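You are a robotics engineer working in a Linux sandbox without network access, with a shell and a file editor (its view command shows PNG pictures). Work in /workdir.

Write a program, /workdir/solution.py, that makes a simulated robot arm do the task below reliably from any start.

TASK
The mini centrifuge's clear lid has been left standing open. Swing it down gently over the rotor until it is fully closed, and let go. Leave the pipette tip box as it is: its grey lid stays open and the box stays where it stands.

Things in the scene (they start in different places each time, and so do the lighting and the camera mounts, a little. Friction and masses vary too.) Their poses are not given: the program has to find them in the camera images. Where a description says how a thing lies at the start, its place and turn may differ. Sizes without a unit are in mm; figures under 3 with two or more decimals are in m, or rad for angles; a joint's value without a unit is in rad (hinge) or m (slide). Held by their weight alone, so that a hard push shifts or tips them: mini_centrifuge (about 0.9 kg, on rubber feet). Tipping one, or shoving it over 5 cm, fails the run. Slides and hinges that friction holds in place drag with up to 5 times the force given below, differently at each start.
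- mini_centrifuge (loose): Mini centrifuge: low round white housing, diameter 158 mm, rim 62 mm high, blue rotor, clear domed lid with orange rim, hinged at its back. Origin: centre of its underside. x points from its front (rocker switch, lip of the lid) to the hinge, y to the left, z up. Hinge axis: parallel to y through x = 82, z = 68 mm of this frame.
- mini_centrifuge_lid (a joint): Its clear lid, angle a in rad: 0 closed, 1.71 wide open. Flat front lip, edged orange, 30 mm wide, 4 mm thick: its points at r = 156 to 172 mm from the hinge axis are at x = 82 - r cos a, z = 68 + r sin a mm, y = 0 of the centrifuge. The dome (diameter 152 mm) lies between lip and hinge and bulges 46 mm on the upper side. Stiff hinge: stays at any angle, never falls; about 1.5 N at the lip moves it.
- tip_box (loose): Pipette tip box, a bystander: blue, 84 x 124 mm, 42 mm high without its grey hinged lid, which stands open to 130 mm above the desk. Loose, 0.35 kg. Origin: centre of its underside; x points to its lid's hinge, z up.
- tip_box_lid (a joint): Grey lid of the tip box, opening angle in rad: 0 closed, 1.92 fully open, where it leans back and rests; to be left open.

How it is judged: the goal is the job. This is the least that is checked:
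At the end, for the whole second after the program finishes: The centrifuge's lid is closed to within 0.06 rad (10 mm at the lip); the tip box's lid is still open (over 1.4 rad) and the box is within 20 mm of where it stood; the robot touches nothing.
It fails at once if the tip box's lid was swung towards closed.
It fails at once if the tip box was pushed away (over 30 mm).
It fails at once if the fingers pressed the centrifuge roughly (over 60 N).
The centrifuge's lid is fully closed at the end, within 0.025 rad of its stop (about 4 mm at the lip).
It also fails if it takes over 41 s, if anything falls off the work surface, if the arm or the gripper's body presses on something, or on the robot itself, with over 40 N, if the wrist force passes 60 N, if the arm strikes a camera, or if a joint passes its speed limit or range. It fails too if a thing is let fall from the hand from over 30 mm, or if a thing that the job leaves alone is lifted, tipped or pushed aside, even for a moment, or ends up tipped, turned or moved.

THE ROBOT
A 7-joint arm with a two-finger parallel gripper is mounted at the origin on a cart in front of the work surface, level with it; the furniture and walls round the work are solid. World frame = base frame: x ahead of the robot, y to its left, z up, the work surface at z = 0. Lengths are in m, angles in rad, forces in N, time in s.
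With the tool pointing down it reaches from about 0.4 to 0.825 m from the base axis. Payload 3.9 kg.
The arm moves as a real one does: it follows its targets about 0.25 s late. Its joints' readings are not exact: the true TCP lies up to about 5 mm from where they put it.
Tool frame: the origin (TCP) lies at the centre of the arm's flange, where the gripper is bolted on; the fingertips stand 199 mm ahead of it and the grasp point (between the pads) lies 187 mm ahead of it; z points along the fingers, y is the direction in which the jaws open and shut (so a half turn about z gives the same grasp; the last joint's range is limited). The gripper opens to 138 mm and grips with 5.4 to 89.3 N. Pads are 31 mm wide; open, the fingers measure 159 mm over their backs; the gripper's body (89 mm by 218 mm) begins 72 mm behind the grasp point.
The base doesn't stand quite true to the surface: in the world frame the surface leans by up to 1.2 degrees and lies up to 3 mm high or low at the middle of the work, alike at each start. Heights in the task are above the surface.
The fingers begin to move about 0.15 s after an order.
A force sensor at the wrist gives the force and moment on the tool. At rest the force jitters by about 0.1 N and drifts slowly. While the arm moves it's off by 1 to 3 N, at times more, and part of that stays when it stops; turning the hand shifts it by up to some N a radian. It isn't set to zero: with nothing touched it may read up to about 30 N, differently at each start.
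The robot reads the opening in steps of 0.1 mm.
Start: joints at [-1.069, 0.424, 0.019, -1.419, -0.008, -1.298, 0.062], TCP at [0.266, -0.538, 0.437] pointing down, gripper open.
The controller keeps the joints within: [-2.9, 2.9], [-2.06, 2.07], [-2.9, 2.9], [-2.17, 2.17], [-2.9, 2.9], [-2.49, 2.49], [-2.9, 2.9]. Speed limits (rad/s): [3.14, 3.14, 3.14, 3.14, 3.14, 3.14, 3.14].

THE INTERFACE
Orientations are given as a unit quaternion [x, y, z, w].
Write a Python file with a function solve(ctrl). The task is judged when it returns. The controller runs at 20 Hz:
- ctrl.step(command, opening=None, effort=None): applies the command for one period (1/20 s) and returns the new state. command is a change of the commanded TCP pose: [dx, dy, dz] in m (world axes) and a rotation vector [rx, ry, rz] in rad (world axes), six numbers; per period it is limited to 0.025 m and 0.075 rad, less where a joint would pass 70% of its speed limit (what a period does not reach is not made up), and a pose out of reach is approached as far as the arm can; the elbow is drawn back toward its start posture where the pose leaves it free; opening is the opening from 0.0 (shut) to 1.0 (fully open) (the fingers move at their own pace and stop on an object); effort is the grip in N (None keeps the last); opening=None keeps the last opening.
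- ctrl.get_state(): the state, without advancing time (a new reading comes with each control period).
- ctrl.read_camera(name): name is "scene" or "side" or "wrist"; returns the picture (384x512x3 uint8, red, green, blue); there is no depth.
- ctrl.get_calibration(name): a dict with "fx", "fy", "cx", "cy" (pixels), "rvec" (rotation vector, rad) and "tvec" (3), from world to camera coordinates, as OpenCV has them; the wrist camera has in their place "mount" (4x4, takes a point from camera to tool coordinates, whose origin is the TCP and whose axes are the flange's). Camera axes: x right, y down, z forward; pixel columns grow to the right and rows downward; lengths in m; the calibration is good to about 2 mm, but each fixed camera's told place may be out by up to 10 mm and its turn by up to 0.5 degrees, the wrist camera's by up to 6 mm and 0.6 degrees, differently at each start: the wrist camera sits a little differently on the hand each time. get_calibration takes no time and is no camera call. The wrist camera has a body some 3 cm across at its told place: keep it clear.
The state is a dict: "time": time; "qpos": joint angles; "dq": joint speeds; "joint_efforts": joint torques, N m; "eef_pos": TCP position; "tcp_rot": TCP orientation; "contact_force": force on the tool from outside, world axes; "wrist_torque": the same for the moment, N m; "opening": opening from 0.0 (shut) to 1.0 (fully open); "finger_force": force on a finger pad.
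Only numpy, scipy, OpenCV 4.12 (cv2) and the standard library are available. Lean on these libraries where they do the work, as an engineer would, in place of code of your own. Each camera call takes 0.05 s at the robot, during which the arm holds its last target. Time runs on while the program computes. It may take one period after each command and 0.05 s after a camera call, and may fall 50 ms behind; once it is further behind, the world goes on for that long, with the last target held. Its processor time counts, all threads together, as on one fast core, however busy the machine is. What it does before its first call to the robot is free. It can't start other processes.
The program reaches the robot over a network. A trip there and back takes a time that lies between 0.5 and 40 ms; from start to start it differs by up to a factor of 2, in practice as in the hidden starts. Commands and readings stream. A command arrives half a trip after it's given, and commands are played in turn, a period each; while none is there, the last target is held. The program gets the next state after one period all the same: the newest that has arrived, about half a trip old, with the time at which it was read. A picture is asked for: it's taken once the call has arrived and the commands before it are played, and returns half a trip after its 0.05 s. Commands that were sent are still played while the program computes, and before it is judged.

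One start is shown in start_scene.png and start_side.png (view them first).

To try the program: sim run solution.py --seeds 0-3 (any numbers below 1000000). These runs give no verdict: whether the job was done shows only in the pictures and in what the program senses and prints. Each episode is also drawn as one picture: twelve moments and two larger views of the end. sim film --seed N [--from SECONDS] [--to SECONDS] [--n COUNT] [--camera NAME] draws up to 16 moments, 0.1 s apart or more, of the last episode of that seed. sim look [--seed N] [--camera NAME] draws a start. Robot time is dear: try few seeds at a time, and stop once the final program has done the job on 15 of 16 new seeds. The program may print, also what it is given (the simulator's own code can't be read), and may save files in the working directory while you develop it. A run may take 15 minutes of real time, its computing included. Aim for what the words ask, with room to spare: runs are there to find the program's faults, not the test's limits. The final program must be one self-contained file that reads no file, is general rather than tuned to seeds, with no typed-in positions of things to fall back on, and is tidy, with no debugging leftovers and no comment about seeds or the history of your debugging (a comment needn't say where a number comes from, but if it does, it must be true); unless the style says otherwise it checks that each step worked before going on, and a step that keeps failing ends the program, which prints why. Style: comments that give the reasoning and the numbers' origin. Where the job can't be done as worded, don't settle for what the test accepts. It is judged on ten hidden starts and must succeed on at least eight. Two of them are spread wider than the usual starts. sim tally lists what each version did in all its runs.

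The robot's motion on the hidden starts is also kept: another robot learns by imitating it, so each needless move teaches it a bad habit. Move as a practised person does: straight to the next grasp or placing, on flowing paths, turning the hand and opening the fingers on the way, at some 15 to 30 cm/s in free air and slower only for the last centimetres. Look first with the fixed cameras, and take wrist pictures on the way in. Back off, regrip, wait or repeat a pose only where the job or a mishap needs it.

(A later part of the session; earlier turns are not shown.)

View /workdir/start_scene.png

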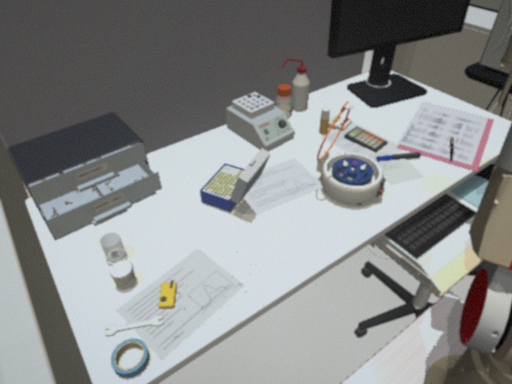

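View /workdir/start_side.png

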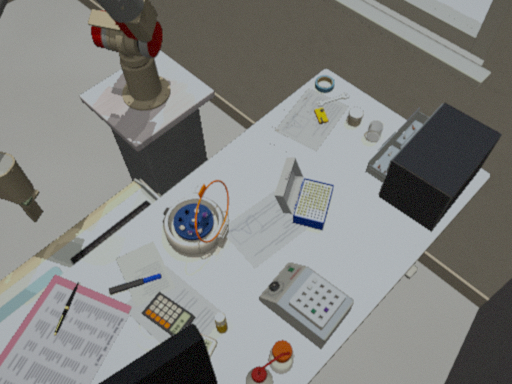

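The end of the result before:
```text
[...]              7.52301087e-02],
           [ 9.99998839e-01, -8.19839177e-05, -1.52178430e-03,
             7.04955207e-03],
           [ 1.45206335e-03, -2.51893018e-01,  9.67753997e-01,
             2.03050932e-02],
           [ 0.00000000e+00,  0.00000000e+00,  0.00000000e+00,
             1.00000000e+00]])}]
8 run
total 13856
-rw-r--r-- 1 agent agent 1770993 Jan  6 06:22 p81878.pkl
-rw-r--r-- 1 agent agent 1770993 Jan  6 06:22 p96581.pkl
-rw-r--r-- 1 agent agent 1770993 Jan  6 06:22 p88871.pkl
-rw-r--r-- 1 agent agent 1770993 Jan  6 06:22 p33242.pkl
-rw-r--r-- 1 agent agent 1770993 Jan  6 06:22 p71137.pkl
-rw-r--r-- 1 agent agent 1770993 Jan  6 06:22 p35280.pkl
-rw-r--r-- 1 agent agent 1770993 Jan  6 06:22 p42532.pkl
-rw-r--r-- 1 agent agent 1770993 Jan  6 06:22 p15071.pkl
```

```bash
cd /workdir; i=0; for k in 35280 42532 15071 71137 88871 33242 96581 81878; do mv data/p$k.pkl data/s$i.pkl; i=$((i+1)); done
cat > v.py <<'E'
import pickle,cv2,numpy as np
D=[pickle.load(open(f'data/s{i}.pkl','rb')) for i in range(8)]
for n in ('scene','side'):
    im=[d[n][0] for d in D]+[D[0]['wrist'][0]]
    cv2.imwrite(f'pics/all_{n}.png',np.vstack([np.hstack(im[i:i+3]) for i in (0,3,6)])[...,::-1])
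    c=D[0][n][1];R=cv2.Rodrigues(c['rvec'])[0];print(n,-R.T@c['tvec'])
E
python3 v.py
```

View /workdir/pics/all_scene.png

View /workdir/pics/all_side.png

```text
scene [-0.00893756  0.39528104  0.64929133]
side [ 1.05853331 -0.54413176  1.16047609]
```

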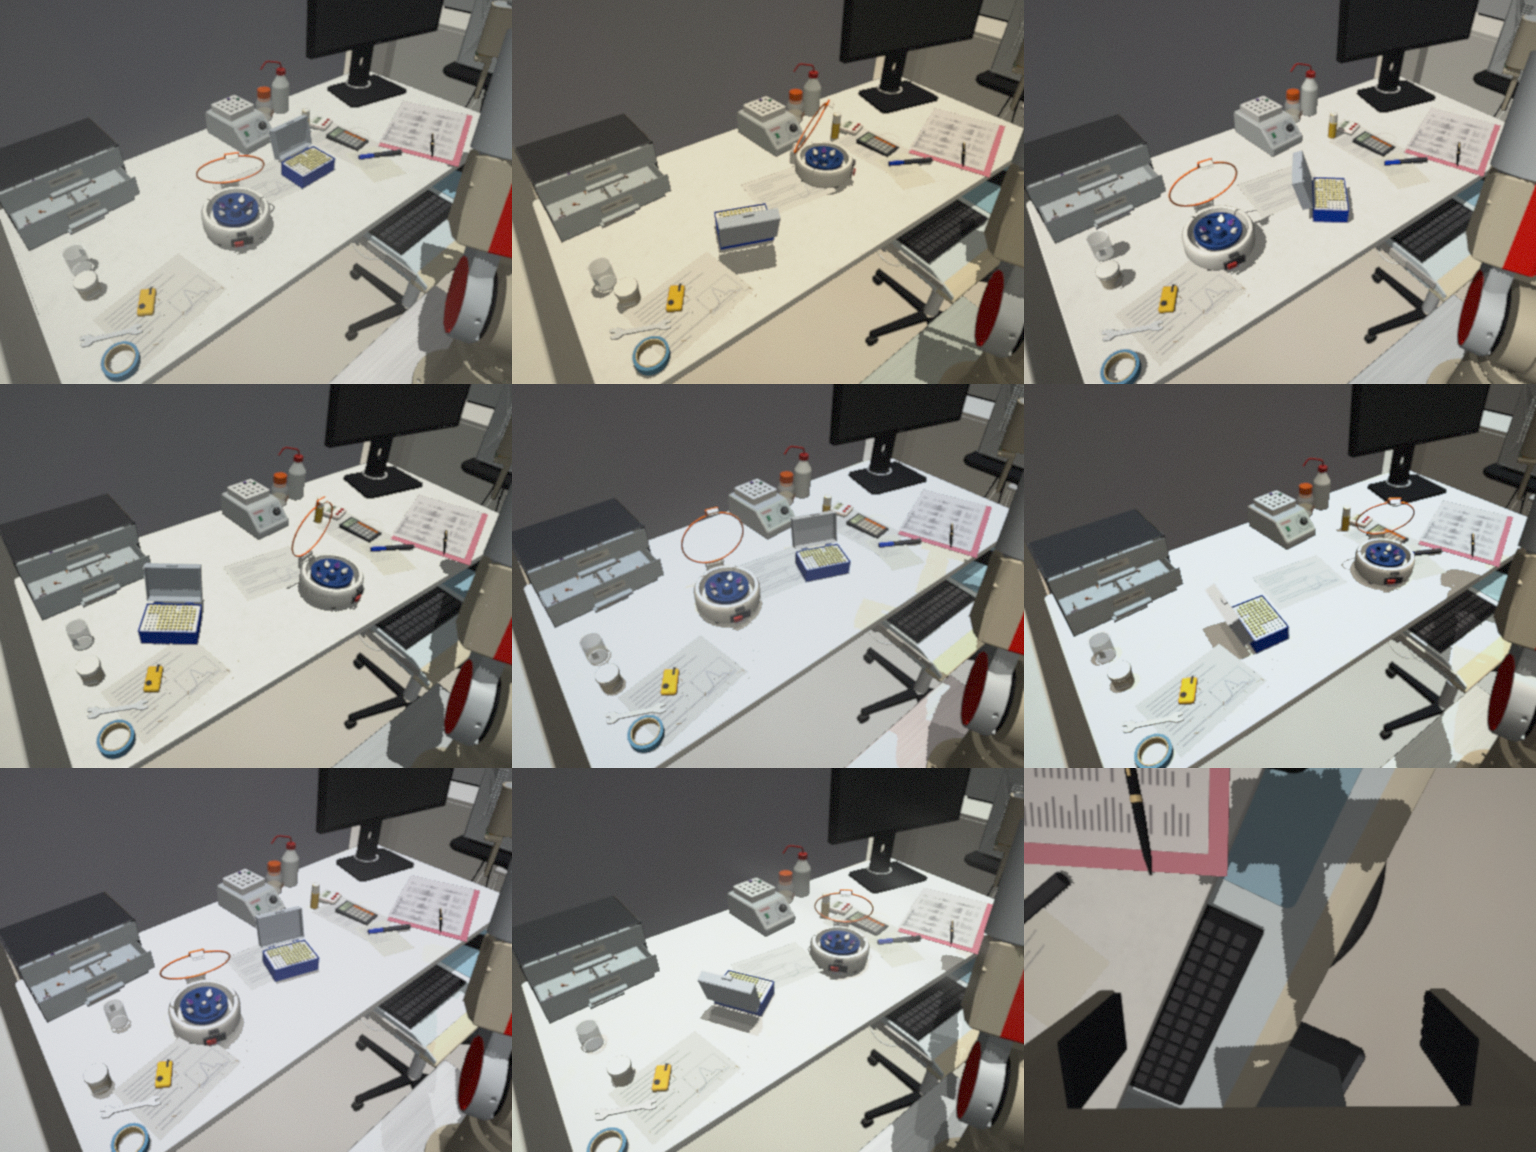

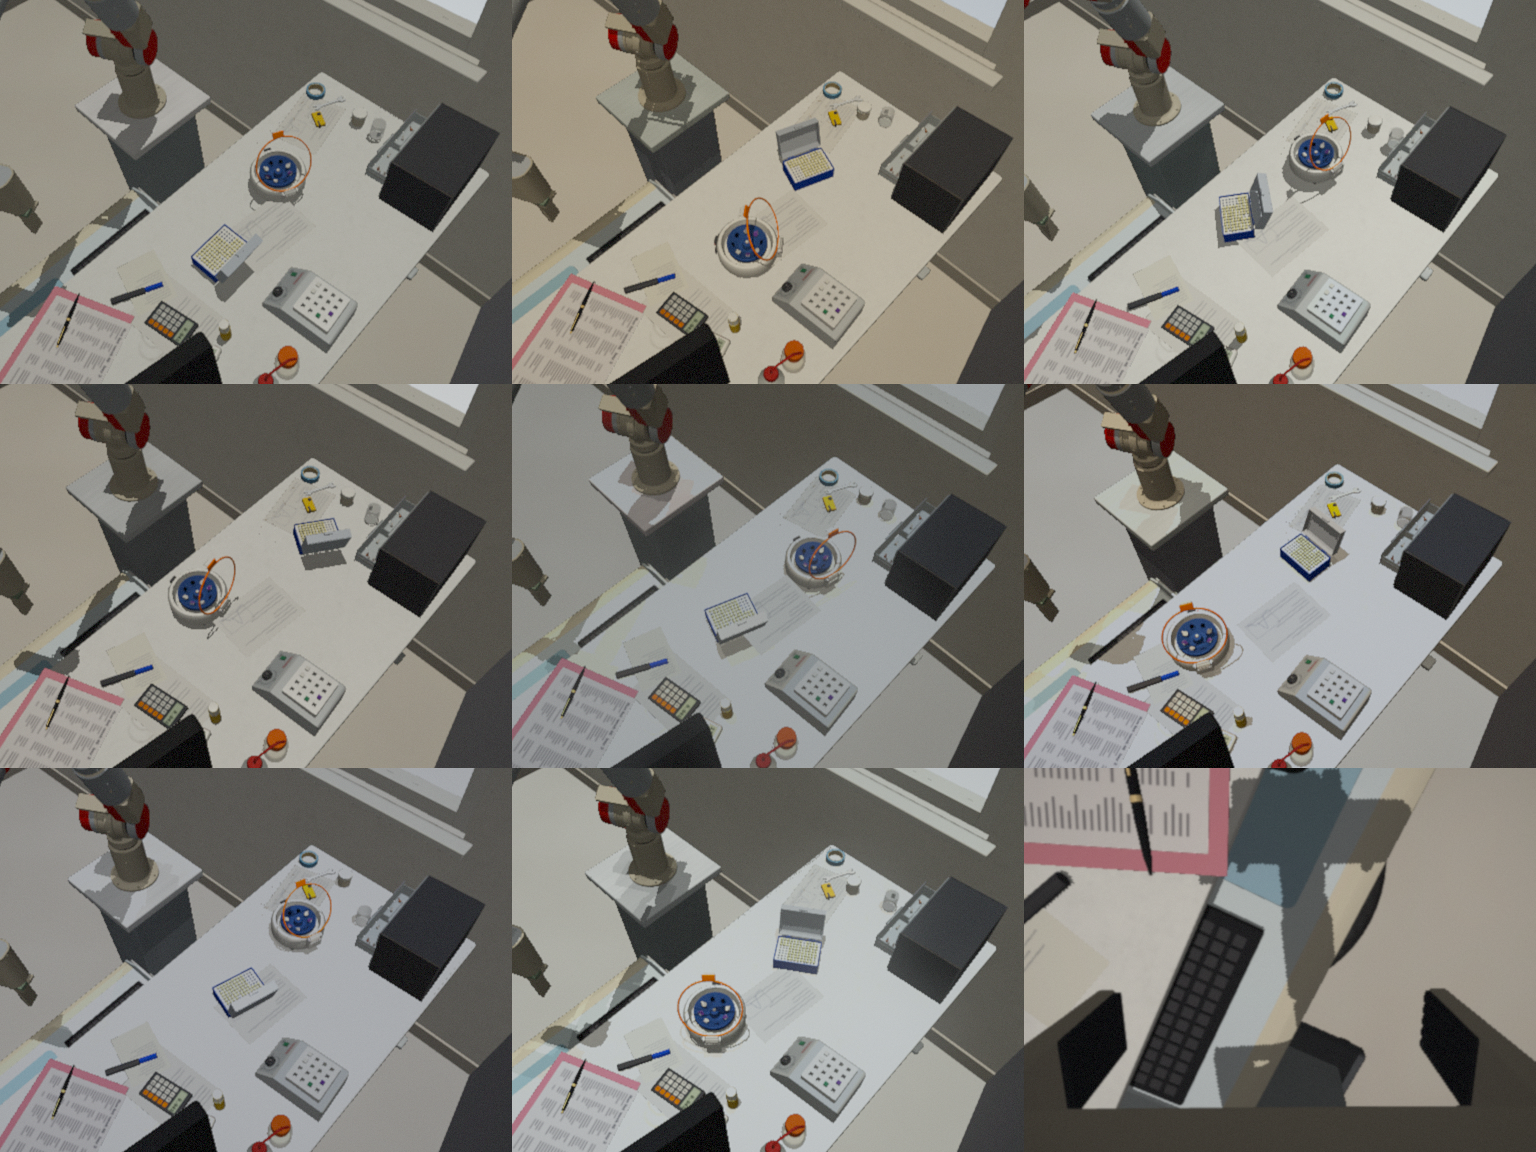

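```bash
cd /workdir; cat > v.py <<'E'
import pickle,cv2,numpy as np
D=[pickle.load(open(f'data/s{i}.pkl','rb')) for i in range(8)]
L=[(0,'scene',236,200),(1,'scene',310,145),(2,'scene',190,213),(4,'scene',212,182),(0,'side',280,168),(1,'side',236,236),(3,'side',200,205),(5,'side',172,252),(7,'side',200,243)]
im=[cv2.resize(D[i][n][0][y-64:y+64,x-64:x+64],None,fx=4,fy=4,interpolation=cv2.INTER_CUBIC) for i,n,x,y in L]
cv2.imwrite('pics/z.png',np.vstack([np.hstack(im[i:i+3]) for i in (0,3,6)])[...,::-1])
E
python3 v.py
```

View /workdir/pics/z.png

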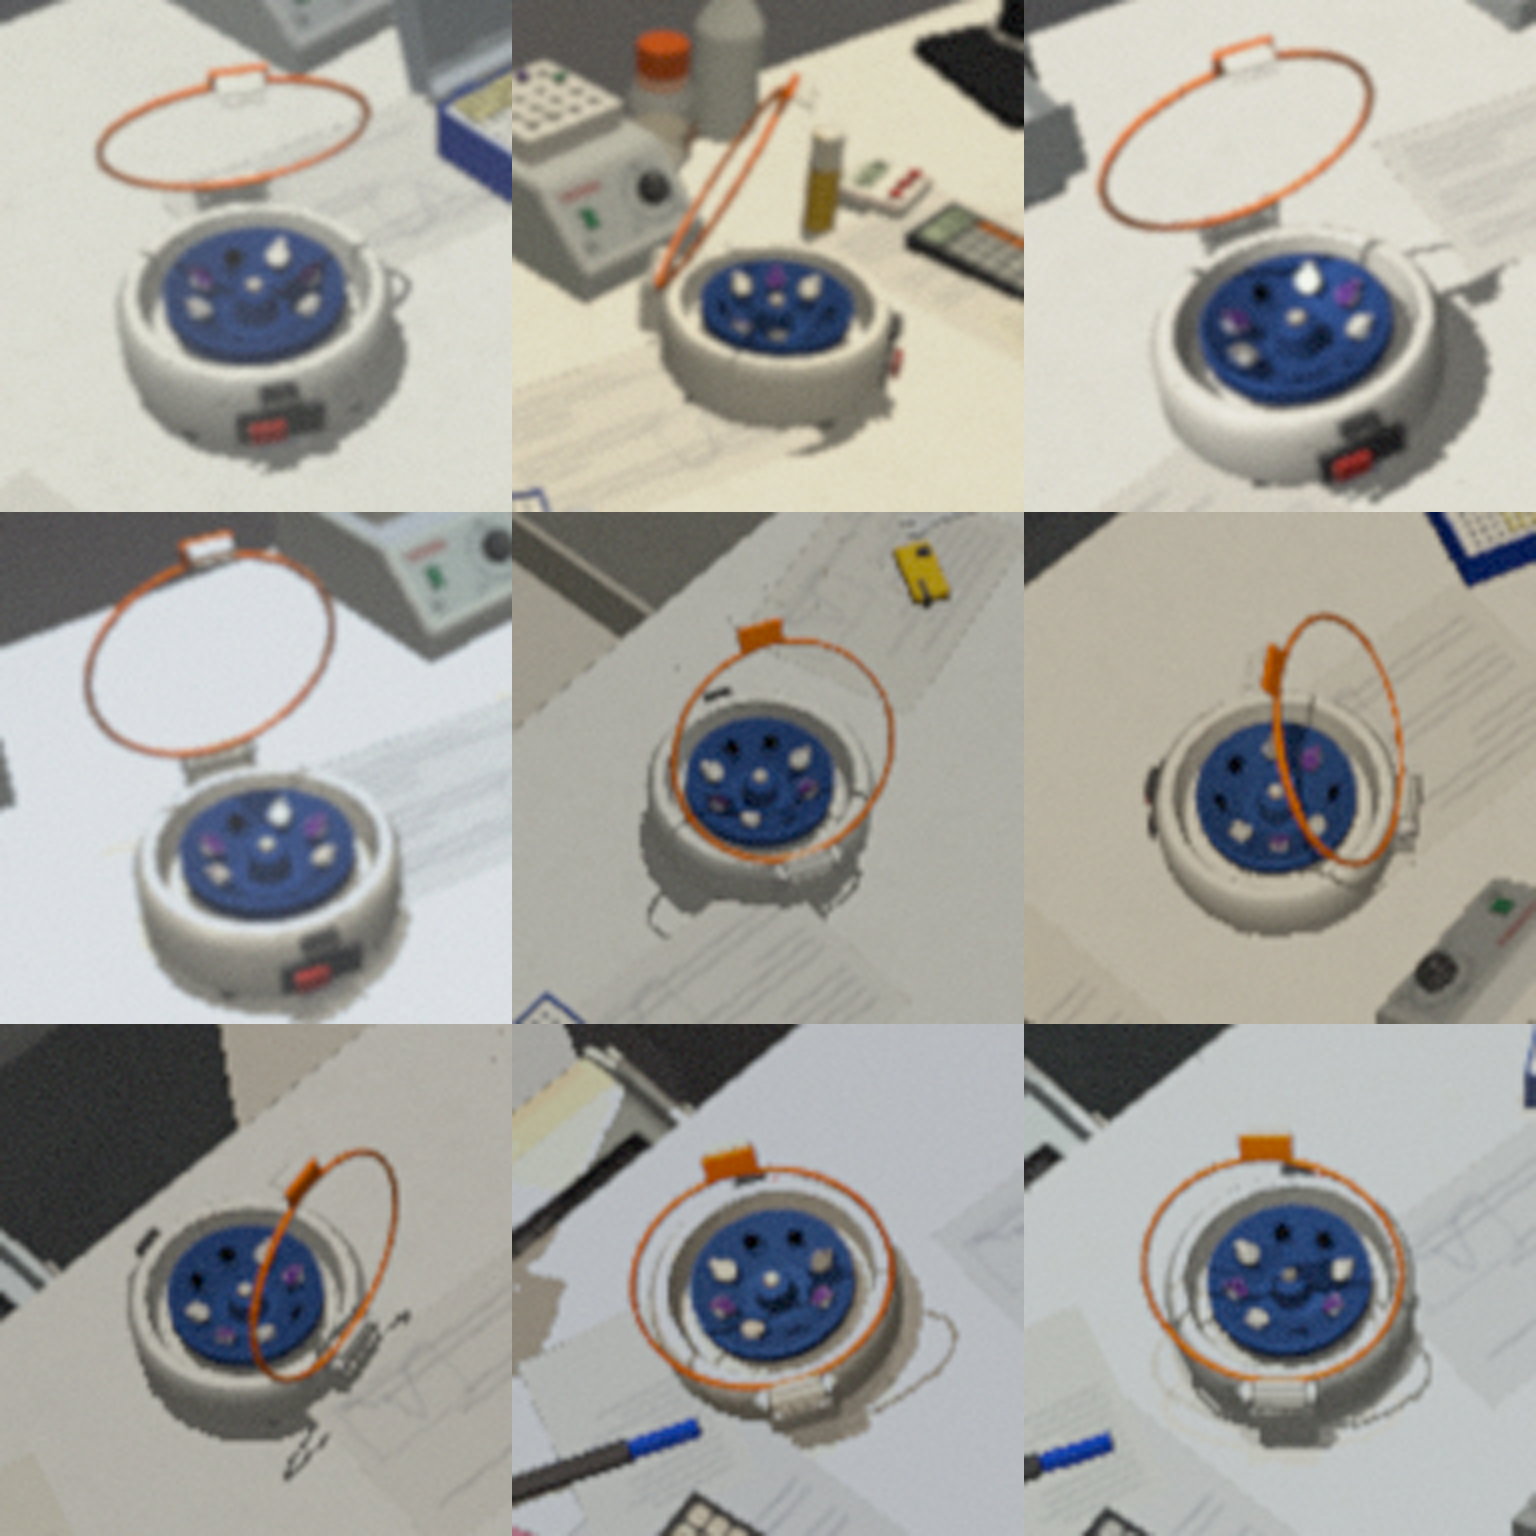

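```bash
cd /workdir; cat > percep.py <<'E'
import cv2
import numpy as np
from scipy.ndimage import map_coordinates
from scipy.optimize import least_squares
from scipy.spatial.transform import Rotation

HINGE = np.array([0.082, 0.0, 0.068])
RING_R, RING_AT, RING_UP = 0.076, 0.082, 0.0
ROTOR_R, ROTOR_Z = 0.051, 0.055

def rot(v):
    return cv2.Rodrigues(np.asarray(v, float))[0]

class Model:
    def __init__(self, v):
        self.v = np.array(v, float)   # x y z yaw a leanx leany
        self.pos, self.yaw, self.angle = self.v[:3], self.v[3], self.v[4]
        self.R = rot([*self.v[5:7], 0]) @ rot([0, 0, self.yaw])
    def world(self, p):
        return p @ self.R.T + self.pos
    def lid(self, r, y, h, a=None):
        a = self.angle if a is None else a
        p = np.broadcast_arrays(h*np.sin(a) - r*np.cos(a), y, r*np.sin(a) + h*np.cos(a))
        return self.world(HINGE + np.stack(p, -1))
    def ring(self, t):
        return self.lid(RING_AT + RING_R*np.cos(t), RING_R*np.sin(t), RING_UP)
    def rotor(self, t):
        return self.world(np.stack([ROTOR_R*np.cos(t), ROTOR_R*np.sin(t), ROTOR_Z + 0*t], -1))

class View:
    def __init__(self, name, image, cal, pose=None):
        self.name, self.image, self.pose = name, image, pose
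        self.f = np.array([cal['fx'], cal['fy']]); self.c = np.array([cal['cx'], cal['cy']])
        if pose is None:
            self.R, self.t = rot(cal['rvec']), np.ravel(cal['tvec'])
        else:
            m = np.asarray(cal['mount'])
            self.R = (pose[1] @ m[:3,:3]).T
            self.t = -self.R @ (pose[0] + pose[1] @ m[:3,3])
        r, g, b = cv2.split(cv2.GaussianBlur(image.astype(np.float32), (0,0), 0.6))
        self.orange = r - g
        self.blue = (b - r)/(r+g+b+30)
        self.blueness = b - r
        self.grey=(r+g+b)/3
    def project(self, p, err=None):
        q = p @ self.R.T + self.t
        if err is not None:
            q = q @ rot(err[3:]).T + err[:3]
        return q[..., :2]/np.maximum(q[..., 2:],1e-3)*self.f + self.c
    def on_plane(self, px, z):
        o = -self.R.T @ self.t
        d = np.c_[(px - self.c)/self.f, np.ones(len(px))] @ self.R
        return o + d*((z-o[2])/d[:,2:])

def sample(img, px, cval=0.):
    return map_coordinates(img, [px[...,1], px[...,0]], order=1, cval=cval)

def candidates(views):
    out=[]
    for v in views:
        m = cv2.morphologyEx((v.blue>0.13).astype(np.uint8), cv2.MORPH_CLOSE, np.ones((5,5),np.uint8))
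        for c in cv2.findContours(m, cv2.RETR_EXTERNAL, cv2.CHAIN_APPROX_NONE)[0]:
            if cv2.contourArea(c)<150: continue
            p = v.on_plane(cv2.convexHull(c)[:,0].astype(float), ROTOR_Z)[:,:2].astype(np.float32)
            ctr, rad = cv2.minEnclosingCircle(p)
            fill = cv2.contourArea(p)/(np.pi*rad**2)
            if 0.7<rad/ROTOR_R<1.4 and fill>0.55: out.append((np.array(ctr),v.name,rad,fill))
    return out

def coarse(views):
    cands = candidates(views)
    t = np.linspace(0, 2*np.pi, 40, endpoint=False)
    yaws = np.arange(-np.pi, np.pi, 0.06); angs = np.arange(0.0, 1.8, 0.05)
    rings = np.array([Model([0,0,0,0,a,0,0]).ring(t) for a in angs])
    rings = np.array([rings @ rot([0,0,y]).T for y in yaws])
    near=[]
    for v in views:
        ridge = cv2.morphologyEx(v.orange, cv2.MORPH_TOPHAT, np.ones((7,7),np.uint8))>14
        d = cv2.distanceTransform((~(ridge&(v.orange>10))).astype(np.uint8), cv2.DIST_L2, 3)
        near.append(np.exp(-(d/2.5)**2))
    best=(0,None)
    for c,*_ in cands:
        score=0; cs=[]
        for v,n in zip(views,near):
            own=[k[0] for k in cands if k[1]==v.name and np.linalg.norm(k[0]-c)<0.05]
            cs.append(own[0] if own else c)
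            score = score + sample(n, v.project(rings+[*cs[-1],0])).mean(-1)/len(views)
        i,j=np.unravel_index(score.argmax(),score.shape)
        if score[i,j]>best[0]: best=(score[i,j],Model([*np.mean(cs,0),0,yaws[i],angs[j],0,0]))
    return best

CAMS=('scene','side','wrist')
def trace(v, curve, t, err, reach, kind):
    p = v.project(curve(t), err); d = v.project(curve(t+1e-3), err)-p
    n = d[:,::-1]*[1,-1]/(np.linalg.norm(d,axis=1,keepdims=True)+1e-12)
    step=0.5
    if kind=='ring':
        w = 5 if v.name=='wrist' else 3
    else:
        w=1.5
        n *= np.sign(np.sum(n*(p-p.mean(0)),1))[:,None]
    k=int(w/step)
    s = np.arange(-reach-w, reach+w+step/2, step)
    prof = sample(v.orange if kind=='ring' else v.blueness, p[:,None]+s[:,None]*n[:,None], np.nan)
    inside=np.isfinite(prof).all(1); prof=np.nan_to_num(prof)
    if kind=='ring':
        resp = prof[:,k:-k]-np.maximum(prof[:,:-2*k],prof[:,2*k:])
    else:
        resp = prof[:,:-2*k]-prof[:,2*k:]
    s=s[k:-k]
    i=(resp*(1-0.5*(s/reach)**2)).argmax(1); top=resp[np.arange(len(t)),i]
    wt=np.clip(resp-0.5*top[:,None],0,None)*(abs(s-s[i][:,None])<=w)
    off=(wt@s)/(wt.sum(1)+1e-9)
    ok=inside&(top>12)&(abs(s[i])<reach)
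    return t[ok],(p+off[:,None]*n)[ok],n[ok]

def fit(views, x, reaches=(5,3)):
    sig=np.r_[np.inf,np.inf,0.004,np.inf,np.inf,0.01,0.01,np.tile(np.repeat([0.005,0.004],3),2),np.repeat([0.003,0.005],3)]
    def err(x,v):
        k=7+6*CAMS.index(v.name); return x[k:k+6]
    for reach in reaches:
        m=Model(x[:7]); obs=[]
        for v in views:
            obs.append((v,'ring',*trace(v,m.ring,np.linspace(0.3,2*np.pi-0.3,60),err(x,v),reach if v.name=='wrist' else min(reach,5),'ring')))
            obs.append((v,'rotor',*trace(v,m.rotor,np.linspace(0,2*np.pi,30,endpoint=False),err(x,v),reach if v.name=='wrist' else min(reach,5),'rotor')))
        def res(x):
            m=Model(x[:7]); r=[x/sig]
            for v,k,t,px,n in obs:
                e=np.sum((v.project(getattr(m,k)(t),err(x,v))-px)*n,1)/(0.6 if k=='ring' else 1.5)
                r.append(np.sign(e)*np.sqrt(np.log1p(e*e)))
            return np.concatenate(r)
        x=least_squares(res,x,x_scale='jac',max_nfev=10).x
    return x,obs
E
cat > t1.py <<'E'
from percep import *
import pickle,time
np.set_printoptions(precision=3,suppress=True,linewidth=200)
tiles=[]
for i in range(8):
    d=pickle.load(open(f'data/s{i}.pkl','rb'))
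    t0=time.process_time()
    V=[View(n,*d[n]) for n in CAMS[:2]]
    sc,m=coarse(V);t1=time.process_time()
    x,obs=fit(V,np.r_[m.v,np.zeros(18)])
    print(i,round(sc,2),m.v[:5],x[:7],[len(o[2]) for o in obs],round(t1-t0,2),round(time.process_time()-t1,2),[(c[1],round(c[2],3),round(c[3],2)) for c in candidates(V)])
    m=Model(x[:7])
    for j,v in enumerate(V):
        e=x[7+6*j:13+6*j];t=np.linspace(0,6.28,50)
        im=cv2.resize(v.image,None,fx=3,fy=3,interpolation=cv2.INTER_CUBIC)
        for p in v.project(np.r_[m.ring(t),m.rotor(t),m.lid(np.array([.156,.172,.172,.156]),np.array([-1,-1,1,1])*.015,0)],e): cv2.circle(im,tuple(np.round(p*3+1).astype(int)),1,(0,255,0),-1)
        c=(v.project(m.world(np.array([0.03,0,.11])))*3).astype(int)
        tiles.append(im[c[1]-190:c[1]+190,c[0]-190:c[0]+190])
cv2.imwrite('pics/z.png',np.vstack([np.hstack(tiles[i:i+4]) for i in range(0,16,4)])[...,::-1])
im=[(255*(pickle.load(open(f'data/s{i}.pkl','rb'))['wrist'][0][190:]/255)**0.55).astype(np.uint8) for i in range(8)]
cv2.imwrite('pics/w.png',cv2.resize(np.vstack([np.hstack(im[i:i+2]) for i in range(0,8,2)])[...,::-1],None,fx=1.5,fy=1.5))
E
python3 t1.py
```

View /workdir/pics/z.png

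View /workdir/pics/w.png

```text
0 0.98 [ 0.528  0.054  0.    -0.442  1.   ] [ 0.53   0.057 -0.008 -0.458  1.018  0.001  0.005] [60, 30, 60, 30] 0.07 0.09 [('scene', 0.051, 0.94), ('side', 0.054, 0.9)]
1 0.98 [ 0.613 -0.193  0.     0.638  1.1  ] [ 0.611 -0.191 -0.004  0.666  1.102  0.001 -0.   ] [53, 30, 60, 28] 0.07 0.1 [('scene', 0.052, 0.91), ('side', 0.052, 0.93)]
2 0.96 [ 0.535  0.17   0.    -0.082  1.2  ] [ 0.541  0.172 -0.009 -0.096  1.205  0.003  0.002] [60, 30, 60, 30] 0.06 0.09 [('scene', 0.054, 0.92), ('side', 0.054, 0.92)]
3 0.98 [ 0.482 -0.163  0.     0.218  1.45 ] [ 0.482 -0.164 -0.005  0.215  1.44  -0.006  0.004] [58, 30, 60, 29] 0.06 0.09 [('scene', 0.055, 0.91), ('side', 0.053, 0.93)]
4 0.96 [ 0.592  0.098  0.    -0.202  1.45 ] [ 0.595  0.099 -0.005 -0.178  1.429  0.003  0.004] [60, 30, 60, 29] 0.06 0.08 [('scene', 0.052, 0.93), ('side', 0.052, 0.93)]
5 0.95 [ 0.517 -0.289  0.    -0.502  1.1  ] [ 0.514 -0.289 -0.004 -0.525  1.081  0.     0.01 ] [51, 30, 60, 30] 0.06 0.08 [('scene', 0.055, 0.89), ('side', 0.053, 0.93)]
6 0.97 [ 0.552  0.178  0.    -0.322  1.   ] [ 0.551  0.181 -0.005 -0.295  1.011  0.003  0.002] [60, 30, 58, 28] 0.06 0.08 [('scene', 0.055, 0.92), ('side', 0.054, 0.89)]
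7 0.9 [ 0.541 -0.229  0.    -0.802  1.   ] [ 0.543 -0.233 -0.007 -0.813  1.019  0.003  0.008] [49, 30, 60, 30] 0.06 0.08 [('scene', 0.05, 0.9), ('side', 0.054, 0.93)]
```

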